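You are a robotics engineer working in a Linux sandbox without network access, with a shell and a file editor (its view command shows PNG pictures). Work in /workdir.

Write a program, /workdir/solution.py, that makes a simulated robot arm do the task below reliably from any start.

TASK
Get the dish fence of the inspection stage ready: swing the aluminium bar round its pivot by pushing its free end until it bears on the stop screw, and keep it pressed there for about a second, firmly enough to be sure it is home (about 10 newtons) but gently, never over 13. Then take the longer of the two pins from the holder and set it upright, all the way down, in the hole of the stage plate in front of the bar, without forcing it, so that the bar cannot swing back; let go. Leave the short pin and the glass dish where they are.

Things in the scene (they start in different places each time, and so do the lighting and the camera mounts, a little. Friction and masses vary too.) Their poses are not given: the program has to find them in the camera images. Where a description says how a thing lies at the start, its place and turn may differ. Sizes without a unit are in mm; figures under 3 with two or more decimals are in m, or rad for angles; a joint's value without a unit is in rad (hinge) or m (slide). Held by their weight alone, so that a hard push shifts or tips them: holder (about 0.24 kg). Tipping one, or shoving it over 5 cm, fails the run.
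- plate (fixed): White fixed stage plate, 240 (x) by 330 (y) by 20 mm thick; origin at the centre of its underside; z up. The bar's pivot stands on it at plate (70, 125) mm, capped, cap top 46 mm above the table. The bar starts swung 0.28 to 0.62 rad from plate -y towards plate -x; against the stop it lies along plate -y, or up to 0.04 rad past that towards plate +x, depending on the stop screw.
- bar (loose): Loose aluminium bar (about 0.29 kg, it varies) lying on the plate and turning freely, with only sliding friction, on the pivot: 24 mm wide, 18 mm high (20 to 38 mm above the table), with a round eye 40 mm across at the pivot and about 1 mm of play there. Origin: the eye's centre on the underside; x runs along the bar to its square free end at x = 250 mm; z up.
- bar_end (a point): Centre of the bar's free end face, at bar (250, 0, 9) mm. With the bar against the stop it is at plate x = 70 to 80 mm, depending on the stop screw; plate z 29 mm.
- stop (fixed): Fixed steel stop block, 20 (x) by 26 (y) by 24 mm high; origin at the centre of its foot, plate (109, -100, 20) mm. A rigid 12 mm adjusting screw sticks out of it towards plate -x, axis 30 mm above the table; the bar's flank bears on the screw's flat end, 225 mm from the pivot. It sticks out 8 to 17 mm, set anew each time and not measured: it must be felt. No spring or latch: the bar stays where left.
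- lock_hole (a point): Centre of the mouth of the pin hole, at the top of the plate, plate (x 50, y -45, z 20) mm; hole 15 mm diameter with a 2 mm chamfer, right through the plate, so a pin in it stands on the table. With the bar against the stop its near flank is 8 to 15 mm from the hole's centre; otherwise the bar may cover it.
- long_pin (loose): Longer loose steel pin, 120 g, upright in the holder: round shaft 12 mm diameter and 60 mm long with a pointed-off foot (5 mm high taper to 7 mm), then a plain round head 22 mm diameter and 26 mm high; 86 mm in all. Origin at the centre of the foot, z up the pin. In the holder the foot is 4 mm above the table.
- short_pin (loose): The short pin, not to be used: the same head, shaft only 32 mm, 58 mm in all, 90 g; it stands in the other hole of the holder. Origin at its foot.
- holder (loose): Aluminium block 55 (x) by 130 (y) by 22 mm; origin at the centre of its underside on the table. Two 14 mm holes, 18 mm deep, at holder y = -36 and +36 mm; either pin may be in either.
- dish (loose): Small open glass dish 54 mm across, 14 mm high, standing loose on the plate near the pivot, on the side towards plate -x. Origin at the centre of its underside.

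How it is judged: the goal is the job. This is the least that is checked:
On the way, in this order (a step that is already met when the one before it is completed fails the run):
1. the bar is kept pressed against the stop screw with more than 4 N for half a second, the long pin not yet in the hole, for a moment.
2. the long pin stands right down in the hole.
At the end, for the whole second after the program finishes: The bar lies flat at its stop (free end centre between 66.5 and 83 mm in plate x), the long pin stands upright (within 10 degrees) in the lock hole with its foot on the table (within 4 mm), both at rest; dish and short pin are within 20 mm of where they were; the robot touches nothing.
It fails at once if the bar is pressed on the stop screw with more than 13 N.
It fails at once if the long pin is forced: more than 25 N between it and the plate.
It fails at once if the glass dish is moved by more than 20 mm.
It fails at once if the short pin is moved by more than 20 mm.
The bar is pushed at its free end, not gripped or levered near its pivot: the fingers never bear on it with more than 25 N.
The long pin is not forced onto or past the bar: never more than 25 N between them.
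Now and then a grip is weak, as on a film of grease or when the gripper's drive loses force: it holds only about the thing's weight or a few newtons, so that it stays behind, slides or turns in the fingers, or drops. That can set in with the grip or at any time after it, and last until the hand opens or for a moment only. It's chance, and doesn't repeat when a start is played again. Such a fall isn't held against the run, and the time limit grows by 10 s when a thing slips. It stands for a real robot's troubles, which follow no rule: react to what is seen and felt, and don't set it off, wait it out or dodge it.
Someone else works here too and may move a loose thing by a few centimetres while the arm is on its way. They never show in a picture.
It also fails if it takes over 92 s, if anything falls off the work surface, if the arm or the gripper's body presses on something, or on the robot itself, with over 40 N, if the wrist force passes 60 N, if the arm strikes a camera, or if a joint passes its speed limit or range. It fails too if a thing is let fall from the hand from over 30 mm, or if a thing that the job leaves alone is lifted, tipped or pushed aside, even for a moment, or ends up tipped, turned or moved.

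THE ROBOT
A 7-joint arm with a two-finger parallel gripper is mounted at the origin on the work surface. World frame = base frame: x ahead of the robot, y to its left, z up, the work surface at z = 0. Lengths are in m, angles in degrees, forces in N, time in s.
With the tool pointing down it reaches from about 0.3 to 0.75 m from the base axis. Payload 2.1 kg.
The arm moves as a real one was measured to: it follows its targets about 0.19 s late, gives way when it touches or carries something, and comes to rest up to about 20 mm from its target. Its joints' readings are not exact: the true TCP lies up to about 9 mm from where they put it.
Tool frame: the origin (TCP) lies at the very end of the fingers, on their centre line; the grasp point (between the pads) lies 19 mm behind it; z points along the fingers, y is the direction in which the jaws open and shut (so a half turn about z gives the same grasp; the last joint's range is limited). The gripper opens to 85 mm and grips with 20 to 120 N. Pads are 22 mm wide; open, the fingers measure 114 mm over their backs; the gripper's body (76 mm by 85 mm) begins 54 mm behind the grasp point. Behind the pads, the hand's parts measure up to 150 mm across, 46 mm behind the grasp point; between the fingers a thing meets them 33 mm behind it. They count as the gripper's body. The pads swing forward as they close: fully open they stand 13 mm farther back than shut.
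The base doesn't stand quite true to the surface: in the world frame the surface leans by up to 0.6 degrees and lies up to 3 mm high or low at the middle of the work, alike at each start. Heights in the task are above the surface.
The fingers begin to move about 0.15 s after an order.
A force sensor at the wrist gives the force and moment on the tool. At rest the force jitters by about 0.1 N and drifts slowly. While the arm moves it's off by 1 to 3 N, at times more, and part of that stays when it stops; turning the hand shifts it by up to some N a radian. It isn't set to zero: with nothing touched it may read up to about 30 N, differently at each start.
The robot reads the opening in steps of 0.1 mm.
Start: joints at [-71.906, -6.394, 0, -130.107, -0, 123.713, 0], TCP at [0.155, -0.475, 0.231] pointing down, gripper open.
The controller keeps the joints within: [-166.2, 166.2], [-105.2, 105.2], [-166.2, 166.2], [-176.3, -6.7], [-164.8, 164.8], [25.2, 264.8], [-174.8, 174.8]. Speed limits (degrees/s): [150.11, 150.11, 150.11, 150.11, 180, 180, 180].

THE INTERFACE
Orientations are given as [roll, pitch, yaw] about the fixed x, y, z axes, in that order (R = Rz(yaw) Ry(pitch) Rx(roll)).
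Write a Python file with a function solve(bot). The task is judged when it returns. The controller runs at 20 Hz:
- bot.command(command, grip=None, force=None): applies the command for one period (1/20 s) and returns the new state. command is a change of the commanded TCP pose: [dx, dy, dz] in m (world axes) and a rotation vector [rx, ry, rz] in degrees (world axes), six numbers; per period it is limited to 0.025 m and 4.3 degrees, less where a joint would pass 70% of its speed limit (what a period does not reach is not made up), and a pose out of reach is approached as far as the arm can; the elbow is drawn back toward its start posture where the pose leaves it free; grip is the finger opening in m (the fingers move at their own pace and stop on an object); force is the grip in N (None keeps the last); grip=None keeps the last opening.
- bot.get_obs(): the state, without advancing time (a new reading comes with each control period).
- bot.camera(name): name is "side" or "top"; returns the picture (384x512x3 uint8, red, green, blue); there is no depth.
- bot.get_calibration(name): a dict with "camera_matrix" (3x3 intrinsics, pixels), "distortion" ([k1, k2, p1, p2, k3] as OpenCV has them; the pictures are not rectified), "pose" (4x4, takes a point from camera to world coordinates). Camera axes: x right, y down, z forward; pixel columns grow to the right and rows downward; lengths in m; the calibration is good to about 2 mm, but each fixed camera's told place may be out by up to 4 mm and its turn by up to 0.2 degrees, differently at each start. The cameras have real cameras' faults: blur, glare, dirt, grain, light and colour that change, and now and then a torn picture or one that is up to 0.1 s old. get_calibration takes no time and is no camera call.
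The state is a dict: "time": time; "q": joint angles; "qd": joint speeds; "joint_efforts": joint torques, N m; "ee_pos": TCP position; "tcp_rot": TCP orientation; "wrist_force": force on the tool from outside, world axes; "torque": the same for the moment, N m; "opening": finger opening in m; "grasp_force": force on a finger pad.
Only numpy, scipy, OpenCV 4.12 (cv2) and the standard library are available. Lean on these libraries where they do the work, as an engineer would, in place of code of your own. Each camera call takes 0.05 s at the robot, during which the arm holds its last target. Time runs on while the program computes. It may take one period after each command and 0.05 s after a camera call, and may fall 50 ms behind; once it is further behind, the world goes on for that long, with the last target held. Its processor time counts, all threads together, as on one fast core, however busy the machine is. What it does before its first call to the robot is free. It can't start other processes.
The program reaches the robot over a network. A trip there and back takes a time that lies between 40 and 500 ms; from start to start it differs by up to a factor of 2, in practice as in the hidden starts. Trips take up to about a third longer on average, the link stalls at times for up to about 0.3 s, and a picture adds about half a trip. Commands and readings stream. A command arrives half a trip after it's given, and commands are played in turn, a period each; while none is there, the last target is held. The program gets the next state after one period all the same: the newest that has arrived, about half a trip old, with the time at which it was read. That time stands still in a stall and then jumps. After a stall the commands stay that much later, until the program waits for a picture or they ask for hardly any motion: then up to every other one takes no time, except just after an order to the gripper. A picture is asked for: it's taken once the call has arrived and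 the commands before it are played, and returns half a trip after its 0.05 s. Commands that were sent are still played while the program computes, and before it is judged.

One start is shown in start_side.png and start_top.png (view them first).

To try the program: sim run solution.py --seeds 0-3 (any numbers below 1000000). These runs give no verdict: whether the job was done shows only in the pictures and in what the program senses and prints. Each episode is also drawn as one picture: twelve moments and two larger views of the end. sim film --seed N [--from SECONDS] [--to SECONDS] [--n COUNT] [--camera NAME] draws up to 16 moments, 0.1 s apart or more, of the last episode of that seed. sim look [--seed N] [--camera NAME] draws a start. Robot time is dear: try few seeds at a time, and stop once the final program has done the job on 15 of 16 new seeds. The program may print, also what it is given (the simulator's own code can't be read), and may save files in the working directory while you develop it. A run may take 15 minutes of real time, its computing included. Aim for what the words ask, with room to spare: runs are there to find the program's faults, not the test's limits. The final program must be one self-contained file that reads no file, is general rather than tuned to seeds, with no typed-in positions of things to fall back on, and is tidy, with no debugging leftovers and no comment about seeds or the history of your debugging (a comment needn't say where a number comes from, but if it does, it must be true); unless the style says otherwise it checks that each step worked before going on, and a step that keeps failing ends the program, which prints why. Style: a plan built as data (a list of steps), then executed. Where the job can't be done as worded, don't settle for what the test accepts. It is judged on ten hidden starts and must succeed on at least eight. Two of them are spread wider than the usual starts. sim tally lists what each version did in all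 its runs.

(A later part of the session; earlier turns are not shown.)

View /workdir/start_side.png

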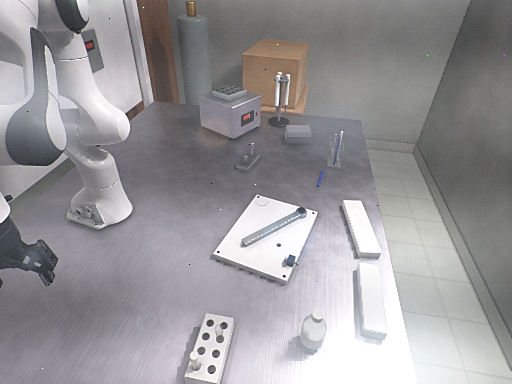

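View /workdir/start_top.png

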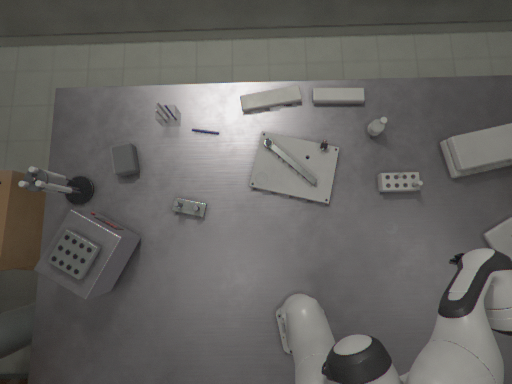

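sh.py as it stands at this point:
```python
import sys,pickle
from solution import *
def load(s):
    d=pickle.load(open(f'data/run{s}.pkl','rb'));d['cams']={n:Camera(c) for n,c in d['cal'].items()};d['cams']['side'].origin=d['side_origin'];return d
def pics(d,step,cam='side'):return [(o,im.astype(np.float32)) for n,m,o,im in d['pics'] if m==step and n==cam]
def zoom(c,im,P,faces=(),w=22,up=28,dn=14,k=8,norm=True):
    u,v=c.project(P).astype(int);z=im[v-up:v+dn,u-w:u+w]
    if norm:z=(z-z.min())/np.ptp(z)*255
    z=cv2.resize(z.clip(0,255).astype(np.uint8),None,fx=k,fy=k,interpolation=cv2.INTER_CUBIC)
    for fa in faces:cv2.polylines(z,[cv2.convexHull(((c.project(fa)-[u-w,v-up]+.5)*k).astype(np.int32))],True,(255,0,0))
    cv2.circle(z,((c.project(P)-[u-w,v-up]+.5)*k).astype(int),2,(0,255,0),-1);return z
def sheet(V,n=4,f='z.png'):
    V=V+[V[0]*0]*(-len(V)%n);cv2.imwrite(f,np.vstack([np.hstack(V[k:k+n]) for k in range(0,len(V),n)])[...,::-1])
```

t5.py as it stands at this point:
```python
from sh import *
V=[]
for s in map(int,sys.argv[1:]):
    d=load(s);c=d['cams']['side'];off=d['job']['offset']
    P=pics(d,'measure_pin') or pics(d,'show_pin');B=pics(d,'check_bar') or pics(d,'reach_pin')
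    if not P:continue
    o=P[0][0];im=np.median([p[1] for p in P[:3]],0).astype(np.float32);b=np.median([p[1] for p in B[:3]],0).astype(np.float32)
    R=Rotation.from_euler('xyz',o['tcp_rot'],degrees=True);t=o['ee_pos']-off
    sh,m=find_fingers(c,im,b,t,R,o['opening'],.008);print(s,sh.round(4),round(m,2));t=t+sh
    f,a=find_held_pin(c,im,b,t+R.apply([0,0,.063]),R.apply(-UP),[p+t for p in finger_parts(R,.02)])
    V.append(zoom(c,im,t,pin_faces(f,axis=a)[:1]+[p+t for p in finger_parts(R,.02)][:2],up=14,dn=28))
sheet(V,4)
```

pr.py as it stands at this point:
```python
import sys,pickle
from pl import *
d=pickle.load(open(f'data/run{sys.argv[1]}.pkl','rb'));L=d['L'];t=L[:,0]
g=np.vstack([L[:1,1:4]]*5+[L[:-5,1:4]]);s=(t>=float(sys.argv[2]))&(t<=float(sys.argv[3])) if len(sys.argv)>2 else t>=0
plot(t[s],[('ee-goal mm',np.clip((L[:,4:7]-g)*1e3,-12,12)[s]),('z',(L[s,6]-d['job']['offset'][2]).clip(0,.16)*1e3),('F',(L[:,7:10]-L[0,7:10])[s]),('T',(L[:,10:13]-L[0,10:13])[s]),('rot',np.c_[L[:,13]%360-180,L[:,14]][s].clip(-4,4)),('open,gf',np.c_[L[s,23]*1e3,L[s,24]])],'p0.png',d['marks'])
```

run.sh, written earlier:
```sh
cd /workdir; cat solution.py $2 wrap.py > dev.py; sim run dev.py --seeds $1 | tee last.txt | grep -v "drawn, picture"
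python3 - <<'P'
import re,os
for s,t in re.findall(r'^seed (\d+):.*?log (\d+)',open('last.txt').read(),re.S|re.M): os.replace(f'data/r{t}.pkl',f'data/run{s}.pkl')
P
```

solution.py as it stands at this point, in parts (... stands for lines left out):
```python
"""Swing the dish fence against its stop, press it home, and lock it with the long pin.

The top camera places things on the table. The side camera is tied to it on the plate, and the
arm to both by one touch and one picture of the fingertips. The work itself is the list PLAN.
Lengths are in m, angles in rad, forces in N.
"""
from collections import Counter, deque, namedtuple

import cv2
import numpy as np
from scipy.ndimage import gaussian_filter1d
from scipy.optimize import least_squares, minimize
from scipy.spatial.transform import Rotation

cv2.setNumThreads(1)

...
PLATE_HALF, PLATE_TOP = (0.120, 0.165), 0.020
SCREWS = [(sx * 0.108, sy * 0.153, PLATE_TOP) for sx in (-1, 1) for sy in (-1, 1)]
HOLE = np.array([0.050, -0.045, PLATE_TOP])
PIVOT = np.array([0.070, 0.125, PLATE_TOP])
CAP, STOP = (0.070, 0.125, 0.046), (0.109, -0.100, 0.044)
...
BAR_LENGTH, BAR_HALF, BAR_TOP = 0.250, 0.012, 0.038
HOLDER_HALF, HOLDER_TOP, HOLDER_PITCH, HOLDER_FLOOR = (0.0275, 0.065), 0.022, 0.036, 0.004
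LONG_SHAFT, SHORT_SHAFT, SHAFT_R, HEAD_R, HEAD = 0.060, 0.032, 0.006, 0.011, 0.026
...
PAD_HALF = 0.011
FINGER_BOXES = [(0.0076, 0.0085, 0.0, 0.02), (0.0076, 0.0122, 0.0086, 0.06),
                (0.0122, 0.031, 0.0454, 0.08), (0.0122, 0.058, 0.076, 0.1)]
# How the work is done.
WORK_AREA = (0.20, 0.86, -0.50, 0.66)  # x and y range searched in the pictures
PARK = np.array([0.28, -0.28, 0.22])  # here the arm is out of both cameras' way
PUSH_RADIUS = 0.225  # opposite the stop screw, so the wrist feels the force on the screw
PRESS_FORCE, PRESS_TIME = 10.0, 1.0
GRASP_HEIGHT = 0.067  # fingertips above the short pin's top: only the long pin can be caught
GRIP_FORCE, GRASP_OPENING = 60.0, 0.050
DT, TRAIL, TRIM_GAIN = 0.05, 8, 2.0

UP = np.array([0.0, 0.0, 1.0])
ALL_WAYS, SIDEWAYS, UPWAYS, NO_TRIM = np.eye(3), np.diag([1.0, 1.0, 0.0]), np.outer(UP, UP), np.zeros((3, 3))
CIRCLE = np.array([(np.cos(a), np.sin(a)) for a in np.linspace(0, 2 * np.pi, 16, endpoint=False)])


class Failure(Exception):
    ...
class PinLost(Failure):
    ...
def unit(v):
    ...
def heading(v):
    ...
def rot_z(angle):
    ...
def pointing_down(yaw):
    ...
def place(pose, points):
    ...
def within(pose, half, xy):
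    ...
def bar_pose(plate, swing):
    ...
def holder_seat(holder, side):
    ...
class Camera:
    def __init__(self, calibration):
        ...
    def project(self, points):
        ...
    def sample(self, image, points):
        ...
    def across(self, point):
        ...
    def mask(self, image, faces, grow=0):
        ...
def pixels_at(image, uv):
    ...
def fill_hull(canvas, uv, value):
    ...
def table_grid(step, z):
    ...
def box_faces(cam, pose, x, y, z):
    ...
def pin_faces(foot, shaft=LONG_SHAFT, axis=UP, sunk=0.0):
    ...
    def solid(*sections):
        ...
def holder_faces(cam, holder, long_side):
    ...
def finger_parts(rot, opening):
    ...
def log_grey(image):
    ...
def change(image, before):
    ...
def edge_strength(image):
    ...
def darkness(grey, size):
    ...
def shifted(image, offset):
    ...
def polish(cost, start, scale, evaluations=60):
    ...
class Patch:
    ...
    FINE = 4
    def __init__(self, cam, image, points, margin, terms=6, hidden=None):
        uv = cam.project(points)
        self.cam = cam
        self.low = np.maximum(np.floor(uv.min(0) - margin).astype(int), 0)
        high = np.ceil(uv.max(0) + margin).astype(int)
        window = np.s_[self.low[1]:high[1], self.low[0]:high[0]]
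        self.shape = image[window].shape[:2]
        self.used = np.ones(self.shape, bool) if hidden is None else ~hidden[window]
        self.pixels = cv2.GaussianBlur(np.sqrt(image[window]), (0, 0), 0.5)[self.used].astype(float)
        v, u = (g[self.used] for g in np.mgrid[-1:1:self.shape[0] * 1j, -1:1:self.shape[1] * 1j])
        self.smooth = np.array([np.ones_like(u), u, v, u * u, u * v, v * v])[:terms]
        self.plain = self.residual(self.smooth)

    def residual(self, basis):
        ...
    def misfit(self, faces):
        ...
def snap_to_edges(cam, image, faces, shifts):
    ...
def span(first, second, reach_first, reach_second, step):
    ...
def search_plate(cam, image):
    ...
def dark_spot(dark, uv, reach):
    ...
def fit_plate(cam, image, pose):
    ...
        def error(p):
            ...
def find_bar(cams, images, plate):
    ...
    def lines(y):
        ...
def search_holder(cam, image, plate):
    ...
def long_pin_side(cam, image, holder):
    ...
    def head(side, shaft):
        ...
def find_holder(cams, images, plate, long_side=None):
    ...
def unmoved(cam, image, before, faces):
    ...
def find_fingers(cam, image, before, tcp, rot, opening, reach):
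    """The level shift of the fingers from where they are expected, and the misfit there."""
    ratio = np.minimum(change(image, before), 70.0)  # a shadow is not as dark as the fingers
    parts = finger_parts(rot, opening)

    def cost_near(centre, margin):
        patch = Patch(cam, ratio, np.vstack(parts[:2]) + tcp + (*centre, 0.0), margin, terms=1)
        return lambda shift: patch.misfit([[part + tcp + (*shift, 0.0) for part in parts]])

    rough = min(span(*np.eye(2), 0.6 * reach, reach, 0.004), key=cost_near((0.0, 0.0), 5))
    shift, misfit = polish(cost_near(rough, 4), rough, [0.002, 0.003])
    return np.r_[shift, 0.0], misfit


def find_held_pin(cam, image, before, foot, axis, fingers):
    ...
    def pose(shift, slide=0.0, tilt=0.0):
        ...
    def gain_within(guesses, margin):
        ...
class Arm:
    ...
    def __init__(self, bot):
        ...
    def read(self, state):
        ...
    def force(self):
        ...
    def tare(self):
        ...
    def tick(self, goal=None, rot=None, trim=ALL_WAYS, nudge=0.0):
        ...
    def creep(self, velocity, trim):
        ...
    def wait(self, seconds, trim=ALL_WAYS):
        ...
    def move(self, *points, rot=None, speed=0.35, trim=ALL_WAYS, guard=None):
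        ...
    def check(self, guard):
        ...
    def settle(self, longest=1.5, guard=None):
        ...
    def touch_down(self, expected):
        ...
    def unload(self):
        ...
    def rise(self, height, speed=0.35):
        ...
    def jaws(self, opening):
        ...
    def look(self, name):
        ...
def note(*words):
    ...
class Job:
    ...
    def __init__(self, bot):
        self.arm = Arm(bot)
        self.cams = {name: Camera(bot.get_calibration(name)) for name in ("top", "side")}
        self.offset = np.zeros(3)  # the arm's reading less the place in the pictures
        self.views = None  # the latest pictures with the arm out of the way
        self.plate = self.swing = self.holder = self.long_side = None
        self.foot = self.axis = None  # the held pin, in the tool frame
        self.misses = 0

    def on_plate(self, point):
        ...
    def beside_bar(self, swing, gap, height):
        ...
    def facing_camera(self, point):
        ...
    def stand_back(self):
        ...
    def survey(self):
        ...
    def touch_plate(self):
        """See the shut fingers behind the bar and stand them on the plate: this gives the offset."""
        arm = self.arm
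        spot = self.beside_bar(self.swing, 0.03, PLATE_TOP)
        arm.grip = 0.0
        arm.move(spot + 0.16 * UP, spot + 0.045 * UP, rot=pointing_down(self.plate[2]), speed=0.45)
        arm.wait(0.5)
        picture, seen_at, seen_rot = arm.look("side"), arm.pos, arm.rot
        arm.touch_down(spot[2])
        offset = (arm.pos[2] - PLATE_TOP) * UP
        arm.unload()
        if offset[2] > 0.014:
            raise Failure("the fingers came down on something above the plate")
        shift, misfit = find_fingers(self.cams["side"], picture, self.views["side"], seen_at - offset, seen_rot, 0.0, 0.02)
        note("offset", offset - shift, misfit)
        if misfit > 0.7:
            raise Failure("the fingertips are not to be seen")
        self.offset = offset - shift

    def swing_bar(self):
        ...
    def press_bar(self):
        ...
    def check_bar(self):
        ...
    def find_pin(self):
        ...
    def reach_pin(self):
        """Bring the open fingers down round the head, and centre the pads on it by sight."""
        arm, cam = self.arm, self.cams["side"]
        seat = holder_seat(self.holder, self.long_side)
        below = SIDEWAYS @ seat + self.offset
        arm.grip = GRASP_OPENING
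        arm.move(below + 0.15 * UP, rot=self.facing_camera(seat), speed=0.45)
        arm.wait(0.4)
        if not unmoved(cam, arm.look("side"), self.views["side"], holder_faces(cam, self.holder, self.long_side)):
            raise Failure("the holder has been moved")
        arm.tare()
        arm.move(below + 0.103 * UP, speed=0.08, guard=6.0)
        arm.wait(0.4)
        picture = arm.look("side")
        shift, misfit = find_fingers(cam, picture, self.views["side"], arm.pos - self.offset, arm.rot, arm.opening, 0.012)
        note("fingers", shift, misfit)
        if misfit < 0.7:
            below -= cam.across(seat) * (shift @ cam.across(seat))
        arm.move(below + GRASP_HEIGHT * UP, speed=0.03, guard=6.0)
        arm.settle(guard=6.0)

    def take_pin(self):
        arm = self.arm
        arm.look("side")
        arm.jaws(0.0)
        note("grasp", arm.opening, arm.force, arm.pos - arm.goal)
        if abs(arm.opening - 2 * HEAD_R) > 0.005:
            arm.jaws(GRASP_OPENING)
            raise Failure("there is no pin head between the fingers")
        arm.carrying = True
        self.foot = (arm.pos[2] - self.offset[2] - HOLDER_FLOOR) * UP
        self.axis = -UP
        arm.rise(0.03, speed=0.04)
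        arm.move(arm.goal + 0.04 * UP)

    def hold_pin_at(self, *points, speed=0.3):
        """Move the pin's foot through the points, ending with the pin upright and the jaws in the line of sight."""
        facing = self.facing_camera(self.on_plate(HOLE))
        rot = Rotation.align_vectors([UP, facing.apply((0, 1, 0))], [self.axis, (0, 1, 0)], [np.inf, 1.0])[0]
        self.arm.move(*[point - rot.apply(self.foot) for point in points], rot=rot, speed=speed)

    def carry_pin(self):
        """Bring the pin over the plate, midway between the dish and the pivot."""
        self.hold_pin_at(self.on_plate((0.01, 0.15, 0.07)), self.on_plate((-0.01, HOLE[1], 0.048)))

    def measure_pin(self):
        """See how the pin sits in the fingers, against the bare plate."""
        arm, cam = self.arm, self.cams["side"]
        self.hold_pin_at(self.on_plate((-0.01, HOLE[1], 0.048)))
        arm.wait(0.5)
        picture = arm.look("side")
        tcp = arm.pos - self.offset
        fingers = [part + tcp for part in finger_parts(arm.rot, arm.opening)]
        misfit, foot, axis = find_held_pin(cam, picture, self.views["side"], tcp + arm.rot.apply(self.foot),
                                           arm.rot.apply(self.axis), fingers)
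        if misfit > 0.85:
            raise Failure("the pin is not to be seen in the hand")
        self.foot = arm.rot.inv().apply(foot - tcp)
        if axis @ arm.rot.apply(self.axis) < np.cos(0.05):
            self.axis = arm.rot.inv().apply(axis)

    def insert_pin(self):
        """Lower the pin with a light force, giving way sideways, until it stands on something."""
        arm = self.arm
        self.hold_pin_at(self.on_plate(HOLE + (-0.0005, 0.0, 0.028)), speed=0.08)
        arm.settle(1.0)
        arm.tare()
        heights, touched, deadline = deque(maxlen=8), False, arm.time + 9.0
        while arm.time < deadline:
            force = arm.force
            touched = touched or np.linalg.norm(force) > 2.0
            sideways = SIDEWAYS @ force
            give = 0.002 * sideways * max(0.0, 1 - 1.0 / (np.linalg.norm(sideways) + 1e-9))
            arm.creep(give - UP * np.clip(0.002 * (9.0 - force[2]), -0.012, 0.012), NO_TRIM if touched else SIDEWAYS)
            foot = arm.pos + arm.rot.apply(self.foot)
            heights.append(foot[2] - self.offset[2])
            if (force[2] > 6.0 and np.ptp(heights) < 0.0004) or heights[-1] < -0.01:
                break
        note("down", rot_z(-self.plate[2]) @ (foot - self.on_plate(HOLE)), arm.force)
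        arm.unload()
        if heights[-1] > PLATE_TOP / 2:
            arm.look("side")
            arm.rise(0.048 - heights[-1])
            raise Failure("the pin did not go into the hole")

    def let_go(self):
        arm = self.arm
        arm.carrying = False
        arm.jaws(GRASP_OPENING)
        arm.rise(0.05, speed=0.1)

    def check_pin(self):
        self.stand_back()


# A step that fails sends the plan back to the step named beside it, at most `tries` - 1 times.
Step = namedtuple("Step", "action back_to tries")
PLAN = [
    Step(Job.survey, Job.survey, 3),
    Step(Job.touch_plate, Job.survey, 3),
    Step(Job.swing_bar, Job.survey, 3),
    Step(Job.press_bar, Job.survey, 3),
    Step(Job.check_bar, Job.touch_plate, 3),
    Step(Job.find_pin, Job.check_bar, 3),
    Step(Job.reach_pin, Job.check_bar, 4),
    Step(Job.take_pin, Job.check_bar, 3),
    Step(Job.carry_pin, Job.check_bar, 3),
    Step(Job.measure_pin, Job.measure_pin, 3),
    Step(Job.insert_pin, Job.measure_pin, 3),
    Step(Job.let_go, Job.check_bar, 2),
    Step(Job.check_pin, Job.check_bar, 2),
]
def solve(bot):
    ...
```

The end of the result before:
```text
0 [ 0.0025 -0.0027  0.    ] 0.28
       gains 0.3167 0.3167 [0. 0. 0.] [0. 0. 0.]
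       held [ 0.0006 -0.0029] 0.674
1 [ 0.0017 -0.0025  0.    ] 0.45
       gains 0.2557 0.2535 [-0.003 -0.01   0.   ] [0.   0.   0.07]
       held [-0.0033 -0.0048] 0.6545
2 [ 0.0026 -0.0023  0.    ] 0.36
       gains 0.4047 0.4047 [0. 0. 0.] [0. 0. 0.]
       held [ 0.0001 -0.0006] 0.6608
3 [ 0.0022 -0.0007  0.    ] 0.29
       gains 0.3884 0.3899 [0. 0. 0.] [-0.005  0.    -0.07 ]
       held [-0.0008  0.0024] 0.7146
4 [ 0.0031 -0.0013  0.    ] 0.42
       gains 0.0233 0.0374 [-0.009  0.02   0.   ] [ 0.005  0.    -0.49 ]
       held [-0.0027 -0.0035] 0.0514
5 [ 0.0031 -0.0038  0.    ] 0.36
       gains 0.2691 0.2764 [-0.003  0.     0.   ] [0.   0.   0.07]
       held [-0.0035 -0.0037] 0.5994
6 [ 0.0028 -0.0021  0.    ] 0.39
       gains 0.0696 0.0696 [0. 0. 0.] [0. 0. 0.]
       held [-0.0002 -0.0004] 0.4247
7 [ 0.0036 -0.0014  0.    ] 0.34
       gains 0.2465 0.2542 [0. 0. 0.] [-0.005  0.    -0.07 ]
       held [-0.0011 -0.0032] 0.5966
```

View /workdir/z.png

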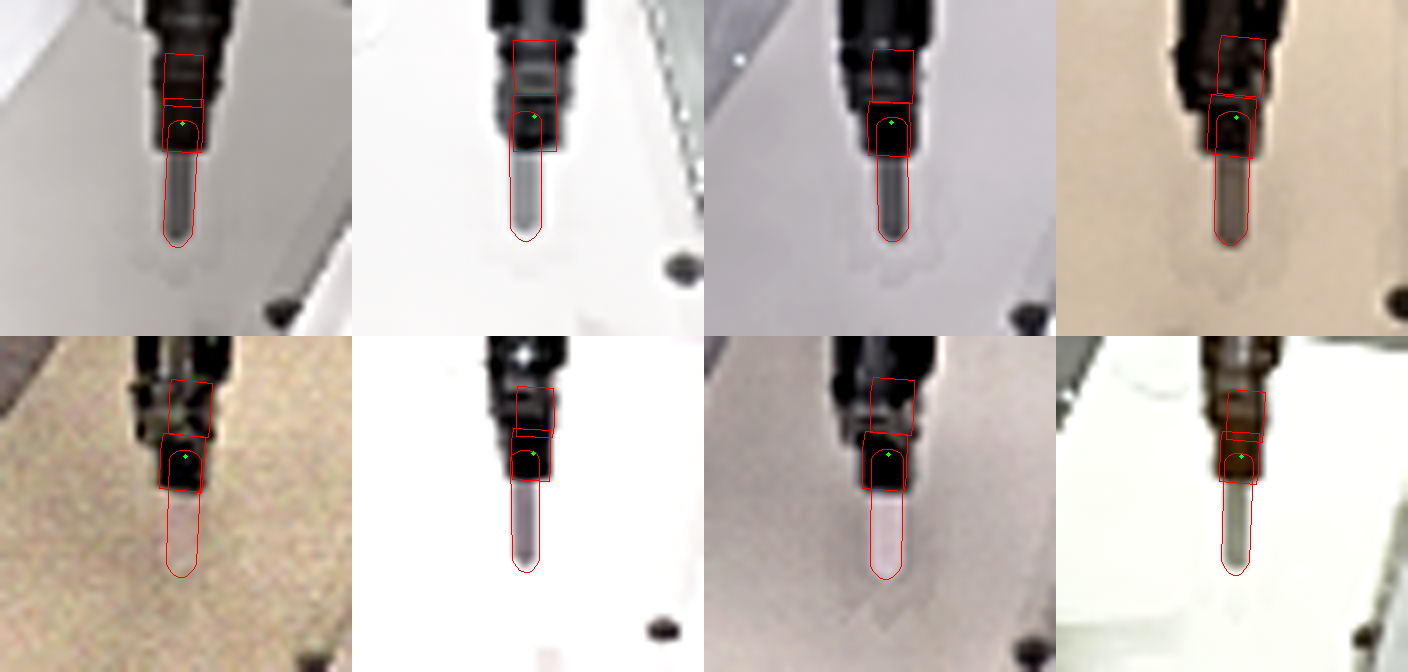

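```bash
cd /workdir; python3 - <<'E'
s=open('solution.py').read()
a=s.index("    def hold_pin_at");b=s.index("    def let_go")
s=s[:a]+'''    def hold_pin_at(self, *points, speed=0.3):
        """Move the pin's foot through points of the plate's frame, ending upright and facing the camera."""
        facing = self.facing_camera(self.on_plate(HOLE))
        rot = Rotation.align_vectors([UP, facing.apply((0, 1, 0))], [self.axis, (0, 1, 0)], [np.inf, 1.0])[0]
        self.arm.move(*(self.on_plate(points) - rot.apply(self.foot)), rot=rot, speed=speed, guard=8.0)

    def carry_pin(self):
        """Bring the pin over the plate, midway between the dish and the pivot."""
        self.hold_pin_at((0.01, 0.15, 0.075), SHOW_POINT + 0.01 * UP)

    def measure_pin(self):
        """See how the pin sits in the fingers, against the bare plate."""
        arm, cam = self.arm, self.cams["side"]
        self.hold_pin_at(SHOW_POINT, speed=0.08)
        arm.wait(0.5)
        picture, across = arm.look("side"), cam.across(arm.pos)
        shift, misfit = find_fingers(cam, picture, self.views["side"], arm.pos - self.offset, arm.rot, arm.opening, 0.008)
        note("fingers", shift, misfit)
        if misfit < 0.7:
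            self.offset = self.offset - across * (shift @ across)
        tcp = arm.pos - self.offset
        foot, axis = find_held_pin(cam, picture, self.views["side"], tcp + arm.rot.apply(self.foot),
                                   arm.rot.apply(self.axis), [part + tcp for part in finger_parts(arm.rot, arm.opening)])
        self.foot, self.axis = arm.rot.inv().apply([foot - tcp, axis])

    def lower_pin(self):
        """Go down with a light force, giving way sideways; returns the height where the foot stops."""
        arm = self.arm
        heights, touched, deadline = deque(maxlen=8), False, arm.time + 8.0
        while arm.time < deadline:
            force = arm.force
            touched = touched or np.linalg.norm(force) > 2.0
            sideways = SIDEWAYS @ force
            give = 0.002 * sideways * max(0.0, 1 - 1.0 / (np.linalg.norm(sideways) + 1e-9))
            arm.creep(give - UP * np.clip(0.0025 * (9.0 - force[2]), -0.012, 0.012), NO_TRIM if touched else SIDEWAYS)
            heights.append((arm.pos + arm.rot.apply(self.foot) - self.offset)[2])
            if (force[2] > 6.0 and np.ptp(heights) < 0.0004) or heights[-1] < -0.01:
                break
        note("down", rot_z(-self.plate[2]) @ (arm.pos + arm.rot.apply(self.foot) - self.on_plate(HOLE)), arm.force)
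        arm.unload()
        return heights[-1]

    def insert_pin(self):
        """Lower the pin into the hole; if it stands on the plate instead, try places round about."""
        arm, height = self.arm, BAR_TOP
        for attempt in range(3):
            self.hold_pin_at((*(HOLE[:2] + next(self.search)), height + 0.008), speed=0.08)
            arm.settle(1.0, guard=8.0)
            if attempt == 0:
                arm.tare()
            height = self.lower_pin()
            if height < 0.009:
                return
            if abs(height - PLATE_TOP) > 0.005:
                break
            arm.rise(0.008)
        arm.rise(max(SHOW_POINT[2] - height, 0.03), speed=0.06)
        raise Failure("the pin did not go into the hole")

'''+s[b:]
s=s.replace("        self.misses = 0\n","        self.search = cycle(HOLE_SEARCH)\n").replace("namedtuple\n\nimport cv2","namedtuple\nfrom itertools import cycle\n\nimport cv2")
s=s.replace("DT, TRAIL,","""SHOW_POINT = np.array([-0.01, -0.045, 0.048])  # plate frame: the side camera sees bare plate behind the pin
HOLE_SEARCH = [(-0.0005, 0.0), (-0.002, 0.006), (-0.002, -0.006), (-0.005, 0.0), (0.003, 0.0)]
DT, TRAIL,""")
s=s.replace('''        arm.look("side")
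        arm.jaws(0.0)''','''        arm.jaws(0.0)''')
open('solution.py','w').write(s)
E
bash run.sh 8-15 | sed 's/| plate [^|]*//; s/| [0-9.]* s \(survey\|touch_plate\|swing_bar\|press_bar\|find_pin\|take_pin\|let_go\) //g'
```

```text


seed 8: ran (56.03 s, 0.63 s of it while the program computed) |  {'wrist_N': 10.99, 'joint_speed': 0.35} | offset [ 0.0027 -0.01 0.0039] 0.419 | pressed 9.9042 0.0549 0.0271 | 18.2 s check_bar | swing -0.032 | share 0.0321 | holder [0.494 0.4243 0.1388] -1 | 21.4 s reach_pin | match 0.7472 0.7472 | fingers [-0.0015 -0.0036 0. ] 0.5171 | grasp 0.0202 [-0.7785 -0.6432 3.716 ] [-0.0002 0.0008 -0.0009] | 32.5 s carry_pin | 34.2 s measure_pin | fingers [ 0.0022 -0.0017 0. ] 0.3021 | gains 0.2171 0.1936 [0. 0.01 0. ] [0. 0. 0.] | held [0. 0.0097] 0.5765 | 35.5 s insert_pin | down [ 0.0013 -0.0002 -0.0041] [-1.2132 0.0558 6.4222] | down [-0.0009 0.0053 -0.0239] [-0.3439 0.0088 6.3848] | 51.6 s check_pin | Done: the bar is at its stop and the long pin stands in the lock hole. | log 33321716

seed 9: ran (51.04 s, 0.7 s of it while the program computed) |  {'wrist_N': 10.85, 'joint_speed': 0.32} | offset [-0.0033 -0.0081 0.0049] 0.2363 | pressed 10.0884 0.0536 0.0273 | 17.8 s check_bar | swing -0.036 | share 1.2088 | holder [ 0.4189 0.2821 -0.1752] 1 | 20.6 s reach_pin | match 0.9923 0.9923 | fingers [-0.0049 0.0021 0. ] 0.3925 | grasp 0.02 [-0.3967 -0.5285 1.6627] [ 0.0022 0.0019 -0.0004] | 32.8 s carry_pin | 35.3 s measure_pin | fingers [ 0.0027 -0.0009 0. ] 0.3567 | gains 0.3972 0.4005 [0. 0. 0.] [-0.005 0. -0.07 ] | held [-0.001 0.0014] 0.6982 | 36.7 s insert_pin | down [ 0.001 -0.0004 -0.0178] [-1.6665 0.5367 6.4123] | 47.0 s check_pin | Done: the bar is at its stop and the long pin stands in the lock hole. | log 31031604

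seed 10: ran (62.4 s, 1.71 s of it while the program computed) |  {'wrist_N': 11.6, 'joint_speed': 0.34} | offset [ 0.0125 -0.0279 0.0048] 0.5654 | pressed 9.8797 0.0357 0.0264 | 16.1 s check_bar | swing -0.02 | share 0.9801 | holder [0.452 0.3262 0.0494] 1 | 18.9 s reach_pin | match 0.9957 0.9957 | fingers [ 0.0052 -0.0162 0. ] 0.5733 | failed: the hand met something on its way | 26.5 s check_bar | swing -0.02 | holder [0.4527 0.3266 0.0288] 1 | 30.3 s reach_pin | match 0.997 0.997 | fingers [ 0.0054 -0.0143 0. ] 0.5531 | failed: the hand met something on its way | 37.9 s check_bar | swing -0.02 | holder [0.4525 0.3268 0.0353] 1 | 41.7 s reach_pin | match 0.9961 0.9961 | fingers [ 0.0048 -0.0148 0. ] 0.5126 | failed: the hand met something on its way | 49.4 s check_bar | swing -0.02 | holder [0.4529 0.3282 0.0331] 1 | 53.2 s reach_pin | match 0.9937 0.9937 | fingers [ 0.0045 -0.0144 0. ] 0.6004 | failed: the hand met something on its way | Giving up: reach_pin failed 4 times; last: the hand met something on its way. | log 33791538

seed 11: ran (45.89 s, 0.79 s of it while the program computed) |  {'wrist_N': 11.01, 'joint_speed': 0.32} | offset [ 0.0112 -0.0083 0.0044] 0.6941 | pressed 9.8967 0.0394 0.0274 | 15.5 s check_bar | swing 0.012 | share -0.0896 | holder [0.3641 0.2981 0.6626] -1 | 18.0 s reach_pin | match 0.9389 0.9389 | fingers [-0.0026 0.0139 0. ] 0.4114 | grasp 0.02 [-0.3809 -0.2295 0.8604] [0.0013 0.0002 0.0007] | 28.8 s carry_pin | 30.9 s measure_pin | fingers [0.004 0.0015 0. ] 0.363 | gains 0.0621 0.0644 [0. 0. 0.] [0.005 0. 0.07 ] | held [ 0.0008 -0.0003] 0.2303 | 32.1 s insert_pin | down [ 0.0008 0.001 -0.0184] [-1.5047 0.7922 6.4756] | 42.2 s check_pin | Done: the bar is at its stop and the long pin stands in the lock hole. | log 30921542

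seed 12: ran (49.5 s, 0.79 s of it while the program computed) |  {'wrist_N': 11.01, 'joint_speed': 0.4} | offset [ 0.0012 -0.0099 0.0047] 0.4884 | pressed 9.9239 0.0464 0.0273 | 17.5 s check_bar | swing 0.004 | share 0.0518 | holder [0.5734 0.3566 0.1067] -1 | 20.4 s reach_pin | match 0.9868 0.9868 | fingers [-0.0057 0.001 0. ] 0.601 | grasp 0.02 [-0.9723 -0.6277 4.179 ] [-0.0004 -0. -0.0005] | 31.6 s carry_pin | 33.8 s measure_pin | fingers [0.0015 0.0005 0. ] 0.4149 | gains 0.278 0.2916 [0. 0. 0.] [-0.005 0. -0.07 ] | held [-0.0009 0.0007] 0.5845 | 35.0 s insert_pin | down [ 0.0008 0.0001 -0.018 ] [-1.6113 0.2023 6.336 ] | 45.4 s check_pin | Done: the bar is at its stop and the long pin stands in the lock hole. | log 32181686

seed 13: ran (53.11 s, 0.65 s of it while the program computed) |  {'wrist_N': 11.21, 'joint_speed': 0.36} | offset [ 0.0027 -0.0127 0.004 ] 0.2446 | pressed 9.9707 0.0435 0.0275 | 18.2 s check_bar | swing -0.004 | share 0.0378 | holder [0.4645 0.4838 0.348 ] -1 | 21.8 s reach_pin | match 0.9945 0.9945 | fingers [-0.0026 0.0005 0. ] 0.2192 | grasp 0.0201 [-0.0297 -0.7511 0.6059] [0.0013 0.002 0.0002] | 33.9 s carry_pin | 36.2 s measure_pin | fingers [ 0.0039 -0.0035 0. ] 0.2713 | gains 0.3783 0.351 [-0.003 0. 0. ] [0.005 0. 0.14 ] | held [-0.0027 0.0018] 0.6585 | 37.5 s insert_pin | down [ 0.0012 0.0005 -0.0184] [-1.4015 -0.2936 6.6019] | 48.5 s check_pin | Done: the bar is at its stop and the long pin stands in the lock hole. | log 33551587

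seed 14: ran (50.59 s, 0.78 s of it while the program computed) |  {'wrist_N': 11.51, 'joint_speed': 0.33} | offset [ 0.0053 -0.0151 0.0044] 0.3339 | pressed 9.9296 0.0505 0.0284 | 17.2 s check_bar | swing -0.02 | share -0.0181 | holder [0.4207 0.3128 0.212 ] -1 | 20.4 s reach_pin | match 0.9888 0.9888 | fingers [-0.0021 -0.0008 0. ] 0.5402 | grasp 0.0201 [-0.1645 -0.3551 1.8142] [ 0.0021 0.0028 -0.0002] | 32.5 s carry_pin | 34.1 s measure_pin | fingers [0.0017 0.0002 0. ] 0.4045 | gains 0.0995 0.1001 [-0.003 0. 0. ] [0. 0. 0.07] | held [-0.0037 -0.0007] 0.3852 | 35.5 s insert_pin | down [ 0.0004 0.0001 -0.0186] [-1.2852 0.1794 6.4972] | 46.2 s check_pin | Done: the bar is at its stop and the long pin stands in the lock hole. | log 33261600

seed 15: ran (48.15 s, 0.72 s of it while the program computed) |  {'wrist_N': 11.38, 'joint_speed': 0.33} | offset [ 0.0039 -0.0097 0.0043] 0.3854 | pressed 9.8625 0.0481 0.0275 | 16.6 s check_bar | swing -0.024 | share 0.5671 | holder [ 0.3503 0.3275 -0.0526] 1 | 19.1 s reach_pin | match 0.9893 0.9893 | fingers [-0.0019 -0.0053 0. ] 0.9915 | grasp 0.02 [-0.0994 -0.1237 0.8718] [0.0015 0.0008 0.0003] | 30.2 s carry_pin | 32.8 s measure_pin | fingers [ 0.0024 -0.0001 0. ] 0.4198 | gains 0.0958 0.0977 [-0.003 0. 0. ] [-0.005 0. -0.07 ] | held [-0.0008 -0.0007] 0.4063 | 34.0 s insert_pin | down [ 0.0013 0.0003 -0.0181] [-1.0132 -0.0515 6.4725] | 44.3 s check_pin | Done: the bar is at its stop and the long pin stands in the lock hole. | log 30751665 | 8 run
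```

```bash
cd /workdir; cat > t6.py <<'E'
from sh import *
V=[]
def med(P):return np.median([p[1] for p in P[:3]],0).astype(np.float32)
for s in map(int,sys.argv[1:]):
    d=load(s);c=d['cams']['side'];off=d['job']['offset']
    P=pics(d,'touch_plate');o=P[0][0];im=med(P);b=med(pics(d,'survey'))
    R=Rotation.from_euler('xyz',o['tcp_rot'],degrees=True);t=o['ee_pos']-off[2]*UP
    sh,m=find_fingers(c,im,b,t,R,0,.02);print(s,(-sh*1e3).round(1),round(m,2),(off*1e3).round(1))
    V.append(zoom(c,im,t,[p+t+sh for p in finger_parts(R,0)][:4],up=22,dn=10,w=14));V.append(zoom(c,change(im,b).clip(0,120),t,up=22,dn=10,w=14));cv2.putText(V[-1],str(s),(5,15),0,.5,(255,255,0))
sheet(V,8)
E
python3 t6.py 2 3 4 5 6 7 8 9 10 11 12 13 14 15; cp z.png z2.png; python3 t5.py 8 11 14 15; python3 pr.py 8 25 52
```

View /workdir/z2.png

View /workdir/z.png

View /workdir/p0.png

```text
2 [-2.4 -9.5 -0. ] 0.32 [-1.9 -9.2  4.5]
3 [-1.3 -5.6 -0. ] 0.26 [-0.5 -5.9  5. ]
4 [ 6.3 -7.2 -0. ] 0.54 [ 6.6 -7.7  4.7]
5 [  5.4 -11.   -0. ] 0.43 [  5.8 -11.2   3.9]
6 [ 2.5 -7.8 -0. ] 0.46 [ 3.2 -7.6  4.6]
7 [ 4.7 -8.1 -0. ] 0.55 [ 5.8 -7.6  4. ]
8 [ 1.9 -8.5 -0. ] 0.38 [  0.8 -10.3   3.9]
9 [-4.  -7.7 -0. ] 0.24 [-5.4 -8.9  4.9]
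10 [  6.1 -15.6  -0. ] 0.58 [ 12.5 -27.9   4.8]
11 [10.3 -8.6 -0. ] 0.69 [ 7.2 -9.5  4.4]
12 [  0.1 -10.   -0. ] 0.51 [ -0.3 -10.    4.7]
13 [  1.7 -12.8  -0. ] 0.24 [ -1. -13.   4.]
14 [  4.7 -15.9  -0. ] 0.37 [  3.7 -15.3   4.4]
15 [ 2.8 -9.8 -0. ] 0.39 [  1.8 -10.3   4.3]
8 [ 0.0008 -0.003   0.    ] 0.33
       gains 0.2114 0.2057 [0.   0.01 0.  ] [0. 0. 0.]
       held [0.0004 0.0065] 0.5717
11 [ 0.0008 -0.0026  0.    ] 0.33
       gains 0.0621 0.0646 [0. 0. 0.] [0.005 0.    0.07 ]
       held [0.0009 0.0001] 0.2423
14 [ 0.0008 -0.0019  0.    ] 0.39
       gains 0.0966 0.0986 [-0.003  0.     0.   ] [0.   0.   0.07]
       held [-0.0035 -0.0025] 0.3858
15 [ 0.0007 -0.0023  0.    ] 0.4
       gains 0.0951 0.0973 [-0.003  0.     0.   ] [-0.005  0.    -0.07 ]
       held [-0.0005 -0.0008] 0.4052
```

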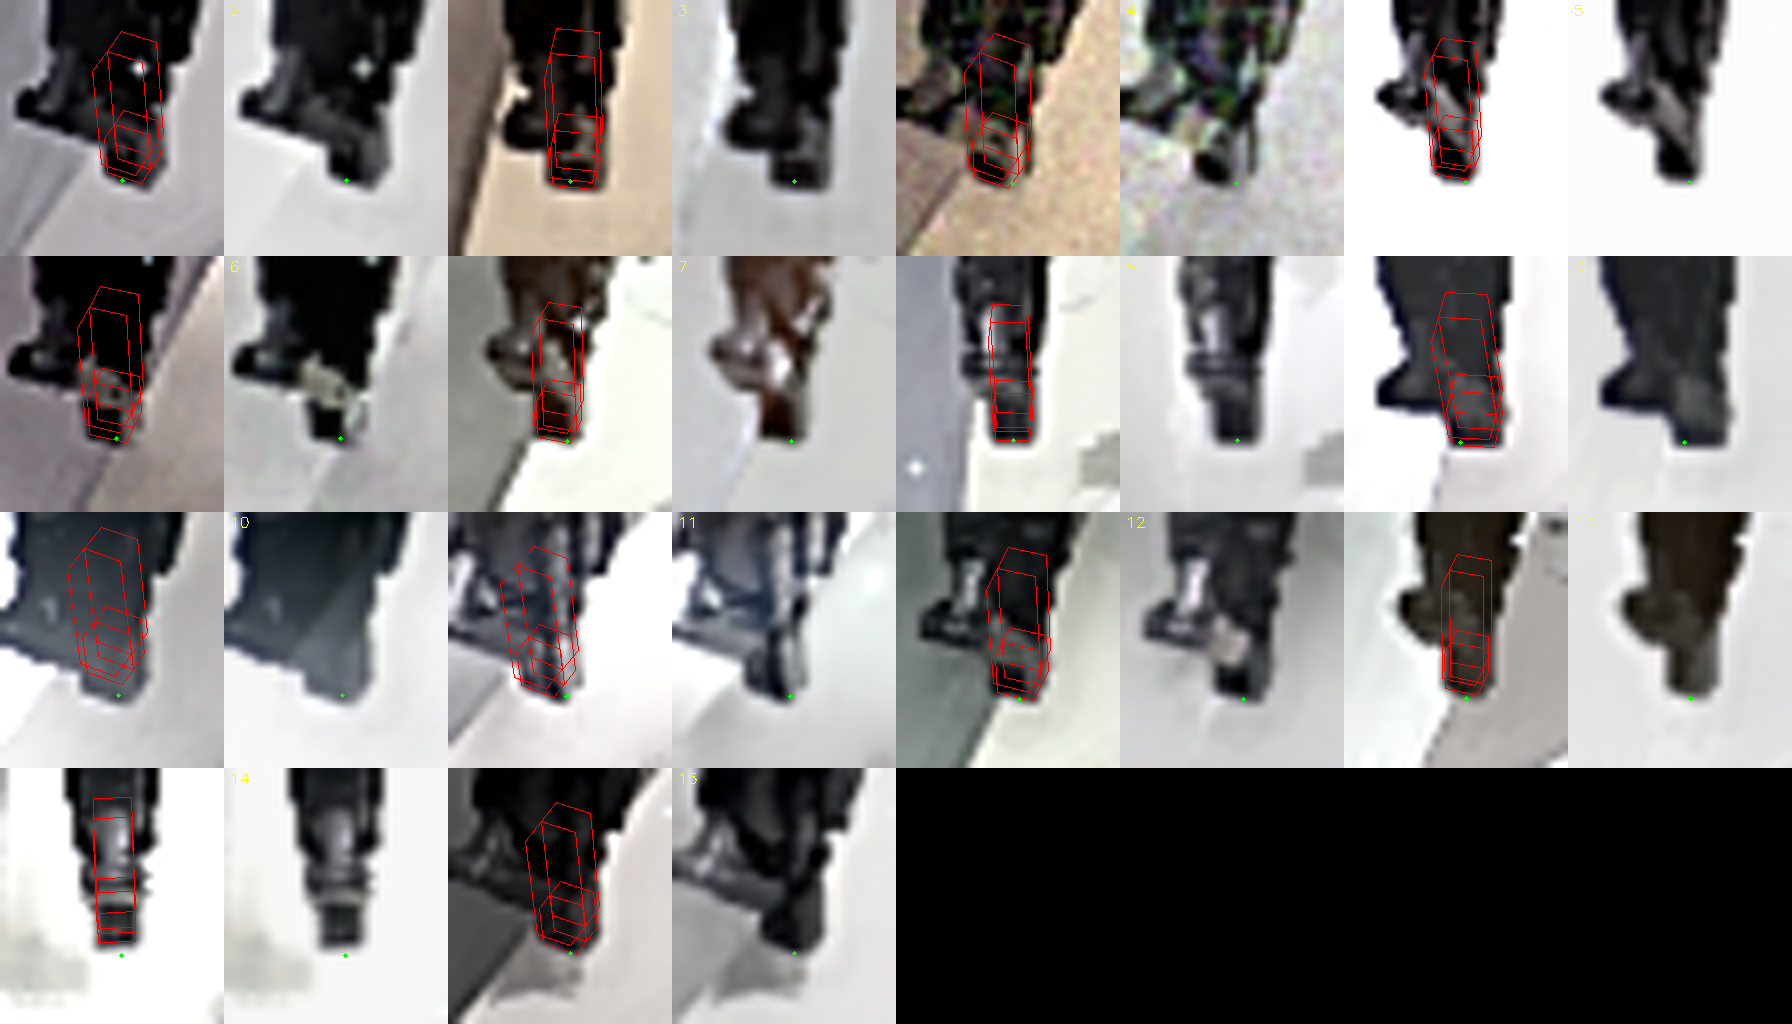

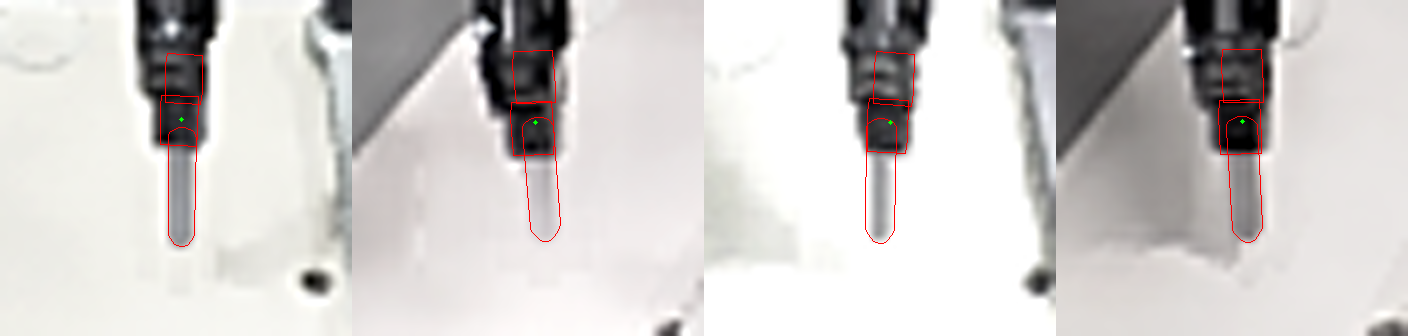

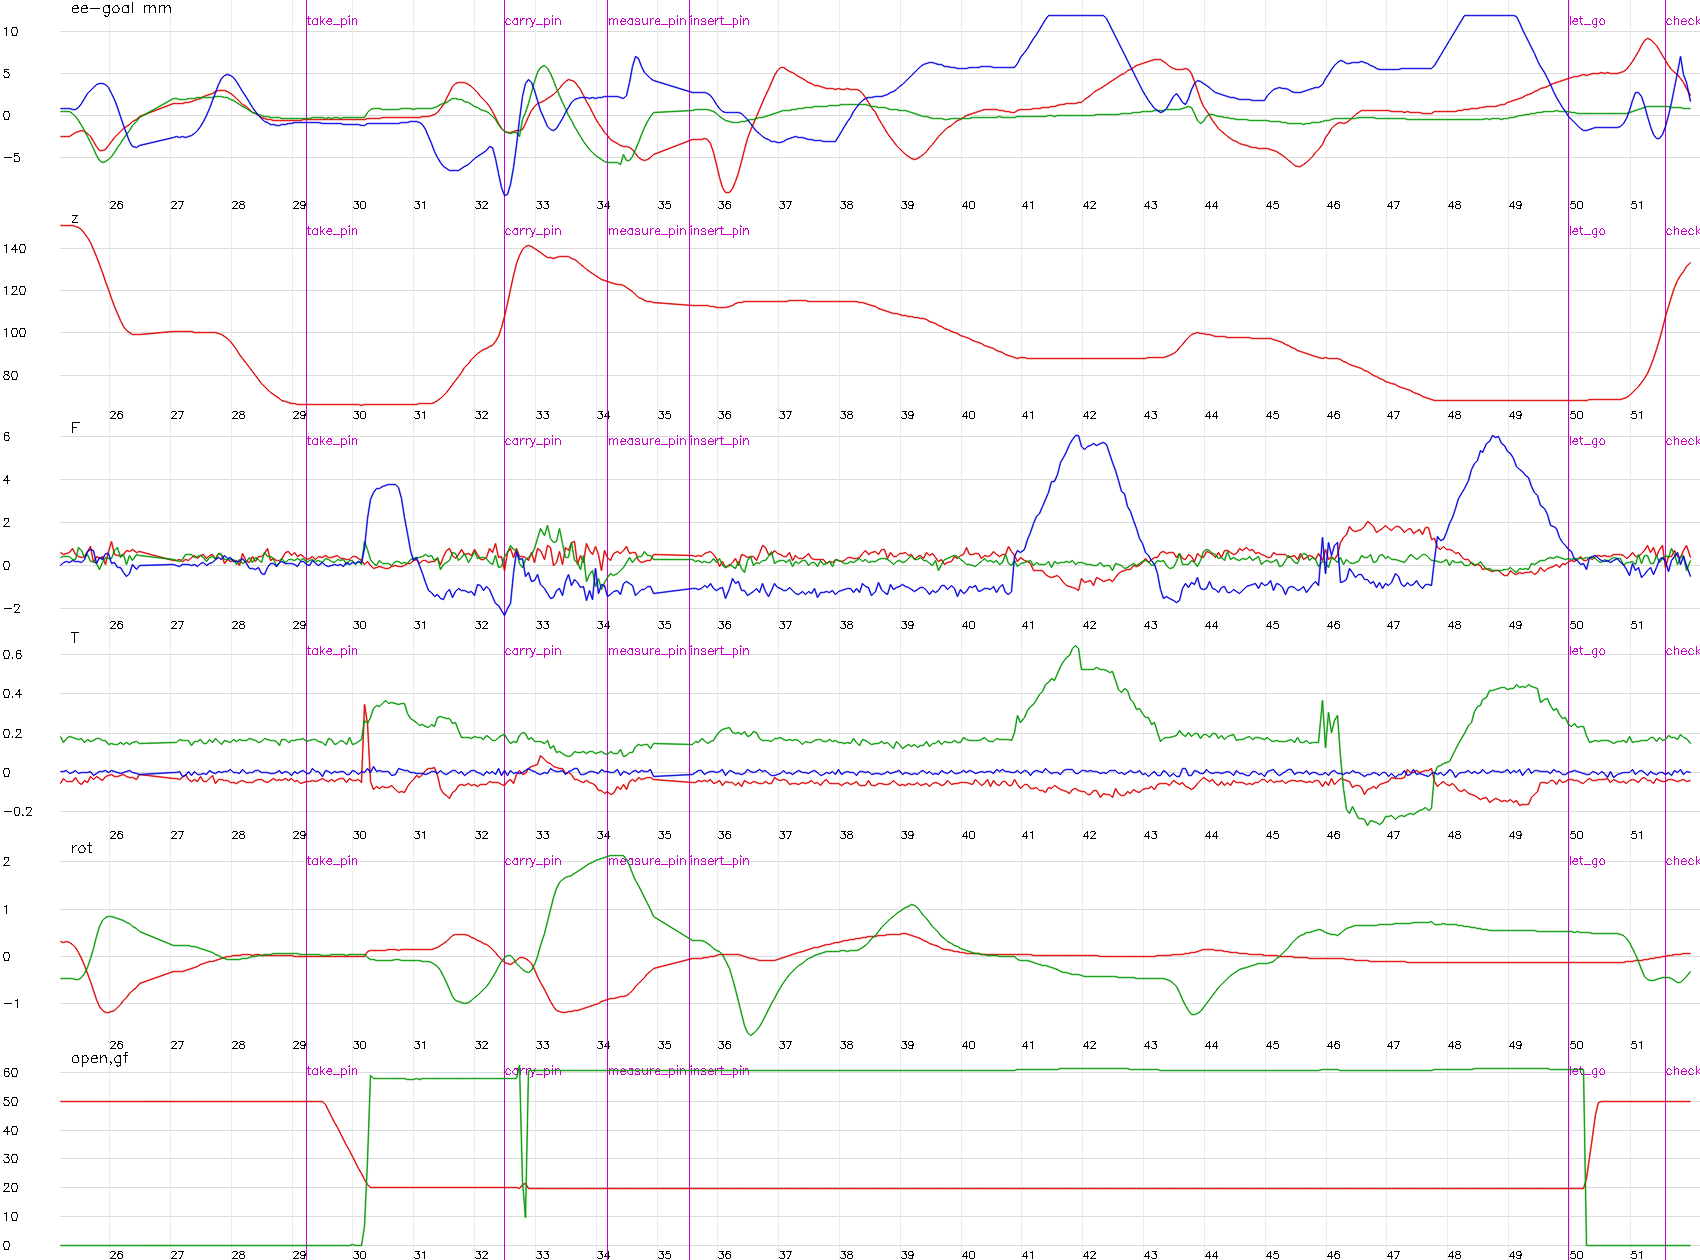

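```bash
cd /workdir; python3 - <<'E'
s=open('solution.py').read()
s=s.replace('''    ratio = np.minimum(change(image, before), 70.0)  # a shadow is not as dark as the fingers
    parts = finger_parts(rot, opening)
''','''    parts = finger_parts(rot, opening)
    near = cam.mask(image, [part + tcp for part in parts[:2]], 5)
    around = cam.mask(image, [part + tcp for part in parts[:2]], 12) & ~cam.mask(image, [part + tcp for part in parts], 5)
    now, then = (cv2.GaussianBlur(picture.mean(2), (0, 0), 0.5) for picture in (image, before))
    then = then * np.median((now[around] + 1) / (then[around] + 1))
    black = np.percentile(now[near], 8)
    cover = np.clip((then - now) / np.maximum(then - black, 12.0), 0.3, 0.8)  # shadows and gloss are cut off
    ratio = (10 * (1 - cover[..., None])) ** 2
''').replace("patch = Patch(cam, ratio, np.vstack(parts[:2])","patch = Patch(cam, ratio, np.vstack(parts[:2])")
s=s.replace("cv2.GaussianBlur(np.sqrt(image[window]), (0, 0), 0.5)[self.used].astype(float)","np.atleast_3d(cv2.GaussianBlur(np.sqrt(image[window]), (0, 0), 0.5))[self.used].astype(float)")
open('solution.py','w').write(s)
E
cat > t7.py <<'E'
from sh import *
def med(P):return np.median([p[1] for p in P[:3]],0).astype(np.float32)
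np.set_printoptions(precision=1,suppress=True,floatmode='fixed',sign=' ')
A=[]
for s in map(int,sys.argv[1:]):
    d=load(s);c=d['cams']['side'];off=d['job']['offset'];r=[]
    for P,B,re in((pics(d,'touch_plate'),'survey',.02),(pics(d,'reach_pin')[3:],'check_bar',.02),(pics(d,'measure_pin'),'check_bar',.02)):
        if not P:continue
        o=P[0][0];R=Rotation.from_euler('xyz',o['tcp_rot'],degrees=True);t=o['ee_pos']-off[2]*UP
        sh,m=find_fingers(c,med(P),med(pics(d,B)),t,R,o['opening'],re);r+=[-sh[0]*1e3,-sh[1]*1e3];print(s if len(r)==2 else '',-sh[:2]*1e3,'%.2f'%m,end='  ')
    L=d['L'];m=dict(d['marks'])
    if 'let_go' in m and s!=6:
        k=(L[:,0]>m['insert_pin'])&(L[:,0]<m['let_go']);l=L[k];z=l[:,6]-l[-1,6]
        T=l[(z>.004)&(z<.012),10:12].mean(0)-l[(z>.03)&(z<.04),10:12].mean(0)
        print('used',off[:2]*1e3,'side force',np.array([-T[1],T[0]])/.33,end='');A.append(r)
    print()
A=np.array(A);print((A[:,2:]-np.tile(A[:,:2],2)).mean(0),(A[:,2:]-np.tile(A[:,:2],2)).std(0))
E
python3 t7.py 2 3 4 5 6 7 8 9 10 11 12 13 14 15
```

```text
2 [-2.8 -8.0] 0.18   [ 0.6 -6.7] 0.20   [-4.9 -4.9] 0.23  used [-1.9 -9.2] side force [-0.0  0.2]
3 [-1.6 -5.3] 0.19   [ 1.8 -5.7] 0.23   [-3.0 -3.7] 0.21  used [-0.5 -5.9] side force [-0.1  0.0]
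4 [ 6.3 -7.7] 0.49   [ 8.5 -6.5] 0.45   [ 3.4 -6.3] 0.33  
5 [  6.1 -11.2] 0.22   [ 9.8 -6.3] 0.45   [ 3.2 -6.0] 0.28  used [  5.8 -11.2] side force [-0.1  0.0]
6 [ 2.7 -8.7] 0.47   [ 5.1 -4.9] 0.32   [ 0.6 -5.9] 0.31  
7 [ 4.5 -7.3] 0.37   [ 8.0 -4.0] 0.26   [ 2.2 -5.0] 0.25  used [ 5.8 -7.6] side force [-0.0 -0.0]
8 [ 0.8 -7.4] 0.21   [ 3.7 -5.0] 0.30   [-0.9 -1.9] 0.22  used [  0.8 -10.3] side force [ 1.2  0.1]
9 [-4.7 -7.4] 0.13   [ 2.4 -9.5] 0.23   [-6.9 -5.2] 0.32  used [-5.4 -8.9] side force [-0.0  0.0]
10 [ 1.9 -4.8] 0.14   [  7.8 -12.3] 0.32  
11 [ 9.7 -7.2] 0.38   [ 12.5 -15.7] 0.24   [ 5.5 -6.3] 0.25  used [ 7.2 -9.5] side force [-0.0 -0.0]
12 [ 0.3 -9.7] 0.41   [ 5.3 -9.5] 0.35   [-1.1 -8.6] 0.30  used [ -0.3 -10.0] side force [-0.1  0.0]
13 [-0.4 -9.7] 0.14   [  3.9 -11.2] 0.21   [-1.9 -4.9] 0.23  used [ -1.0 -13.0] side force [-0.1  0.0]
14 [  3.9 -13.8] 0.21   [  7.6 -14.7] 0.34   [  3.0 -12.3] 0.22  used [  3.7 -15.3] side force [-0.1  0.1]
15 [ 2.2 -8.2] 0.27   [ 6.7 -7.5] 0.49   [ 0.3 -7.7] 0.26  used [  1.8 -10.3] side force [-0.0 -0.0]
[ 4.0 -0.1 -2.0  2.6] [ 1.2  3.3  0.9  1.7]
```

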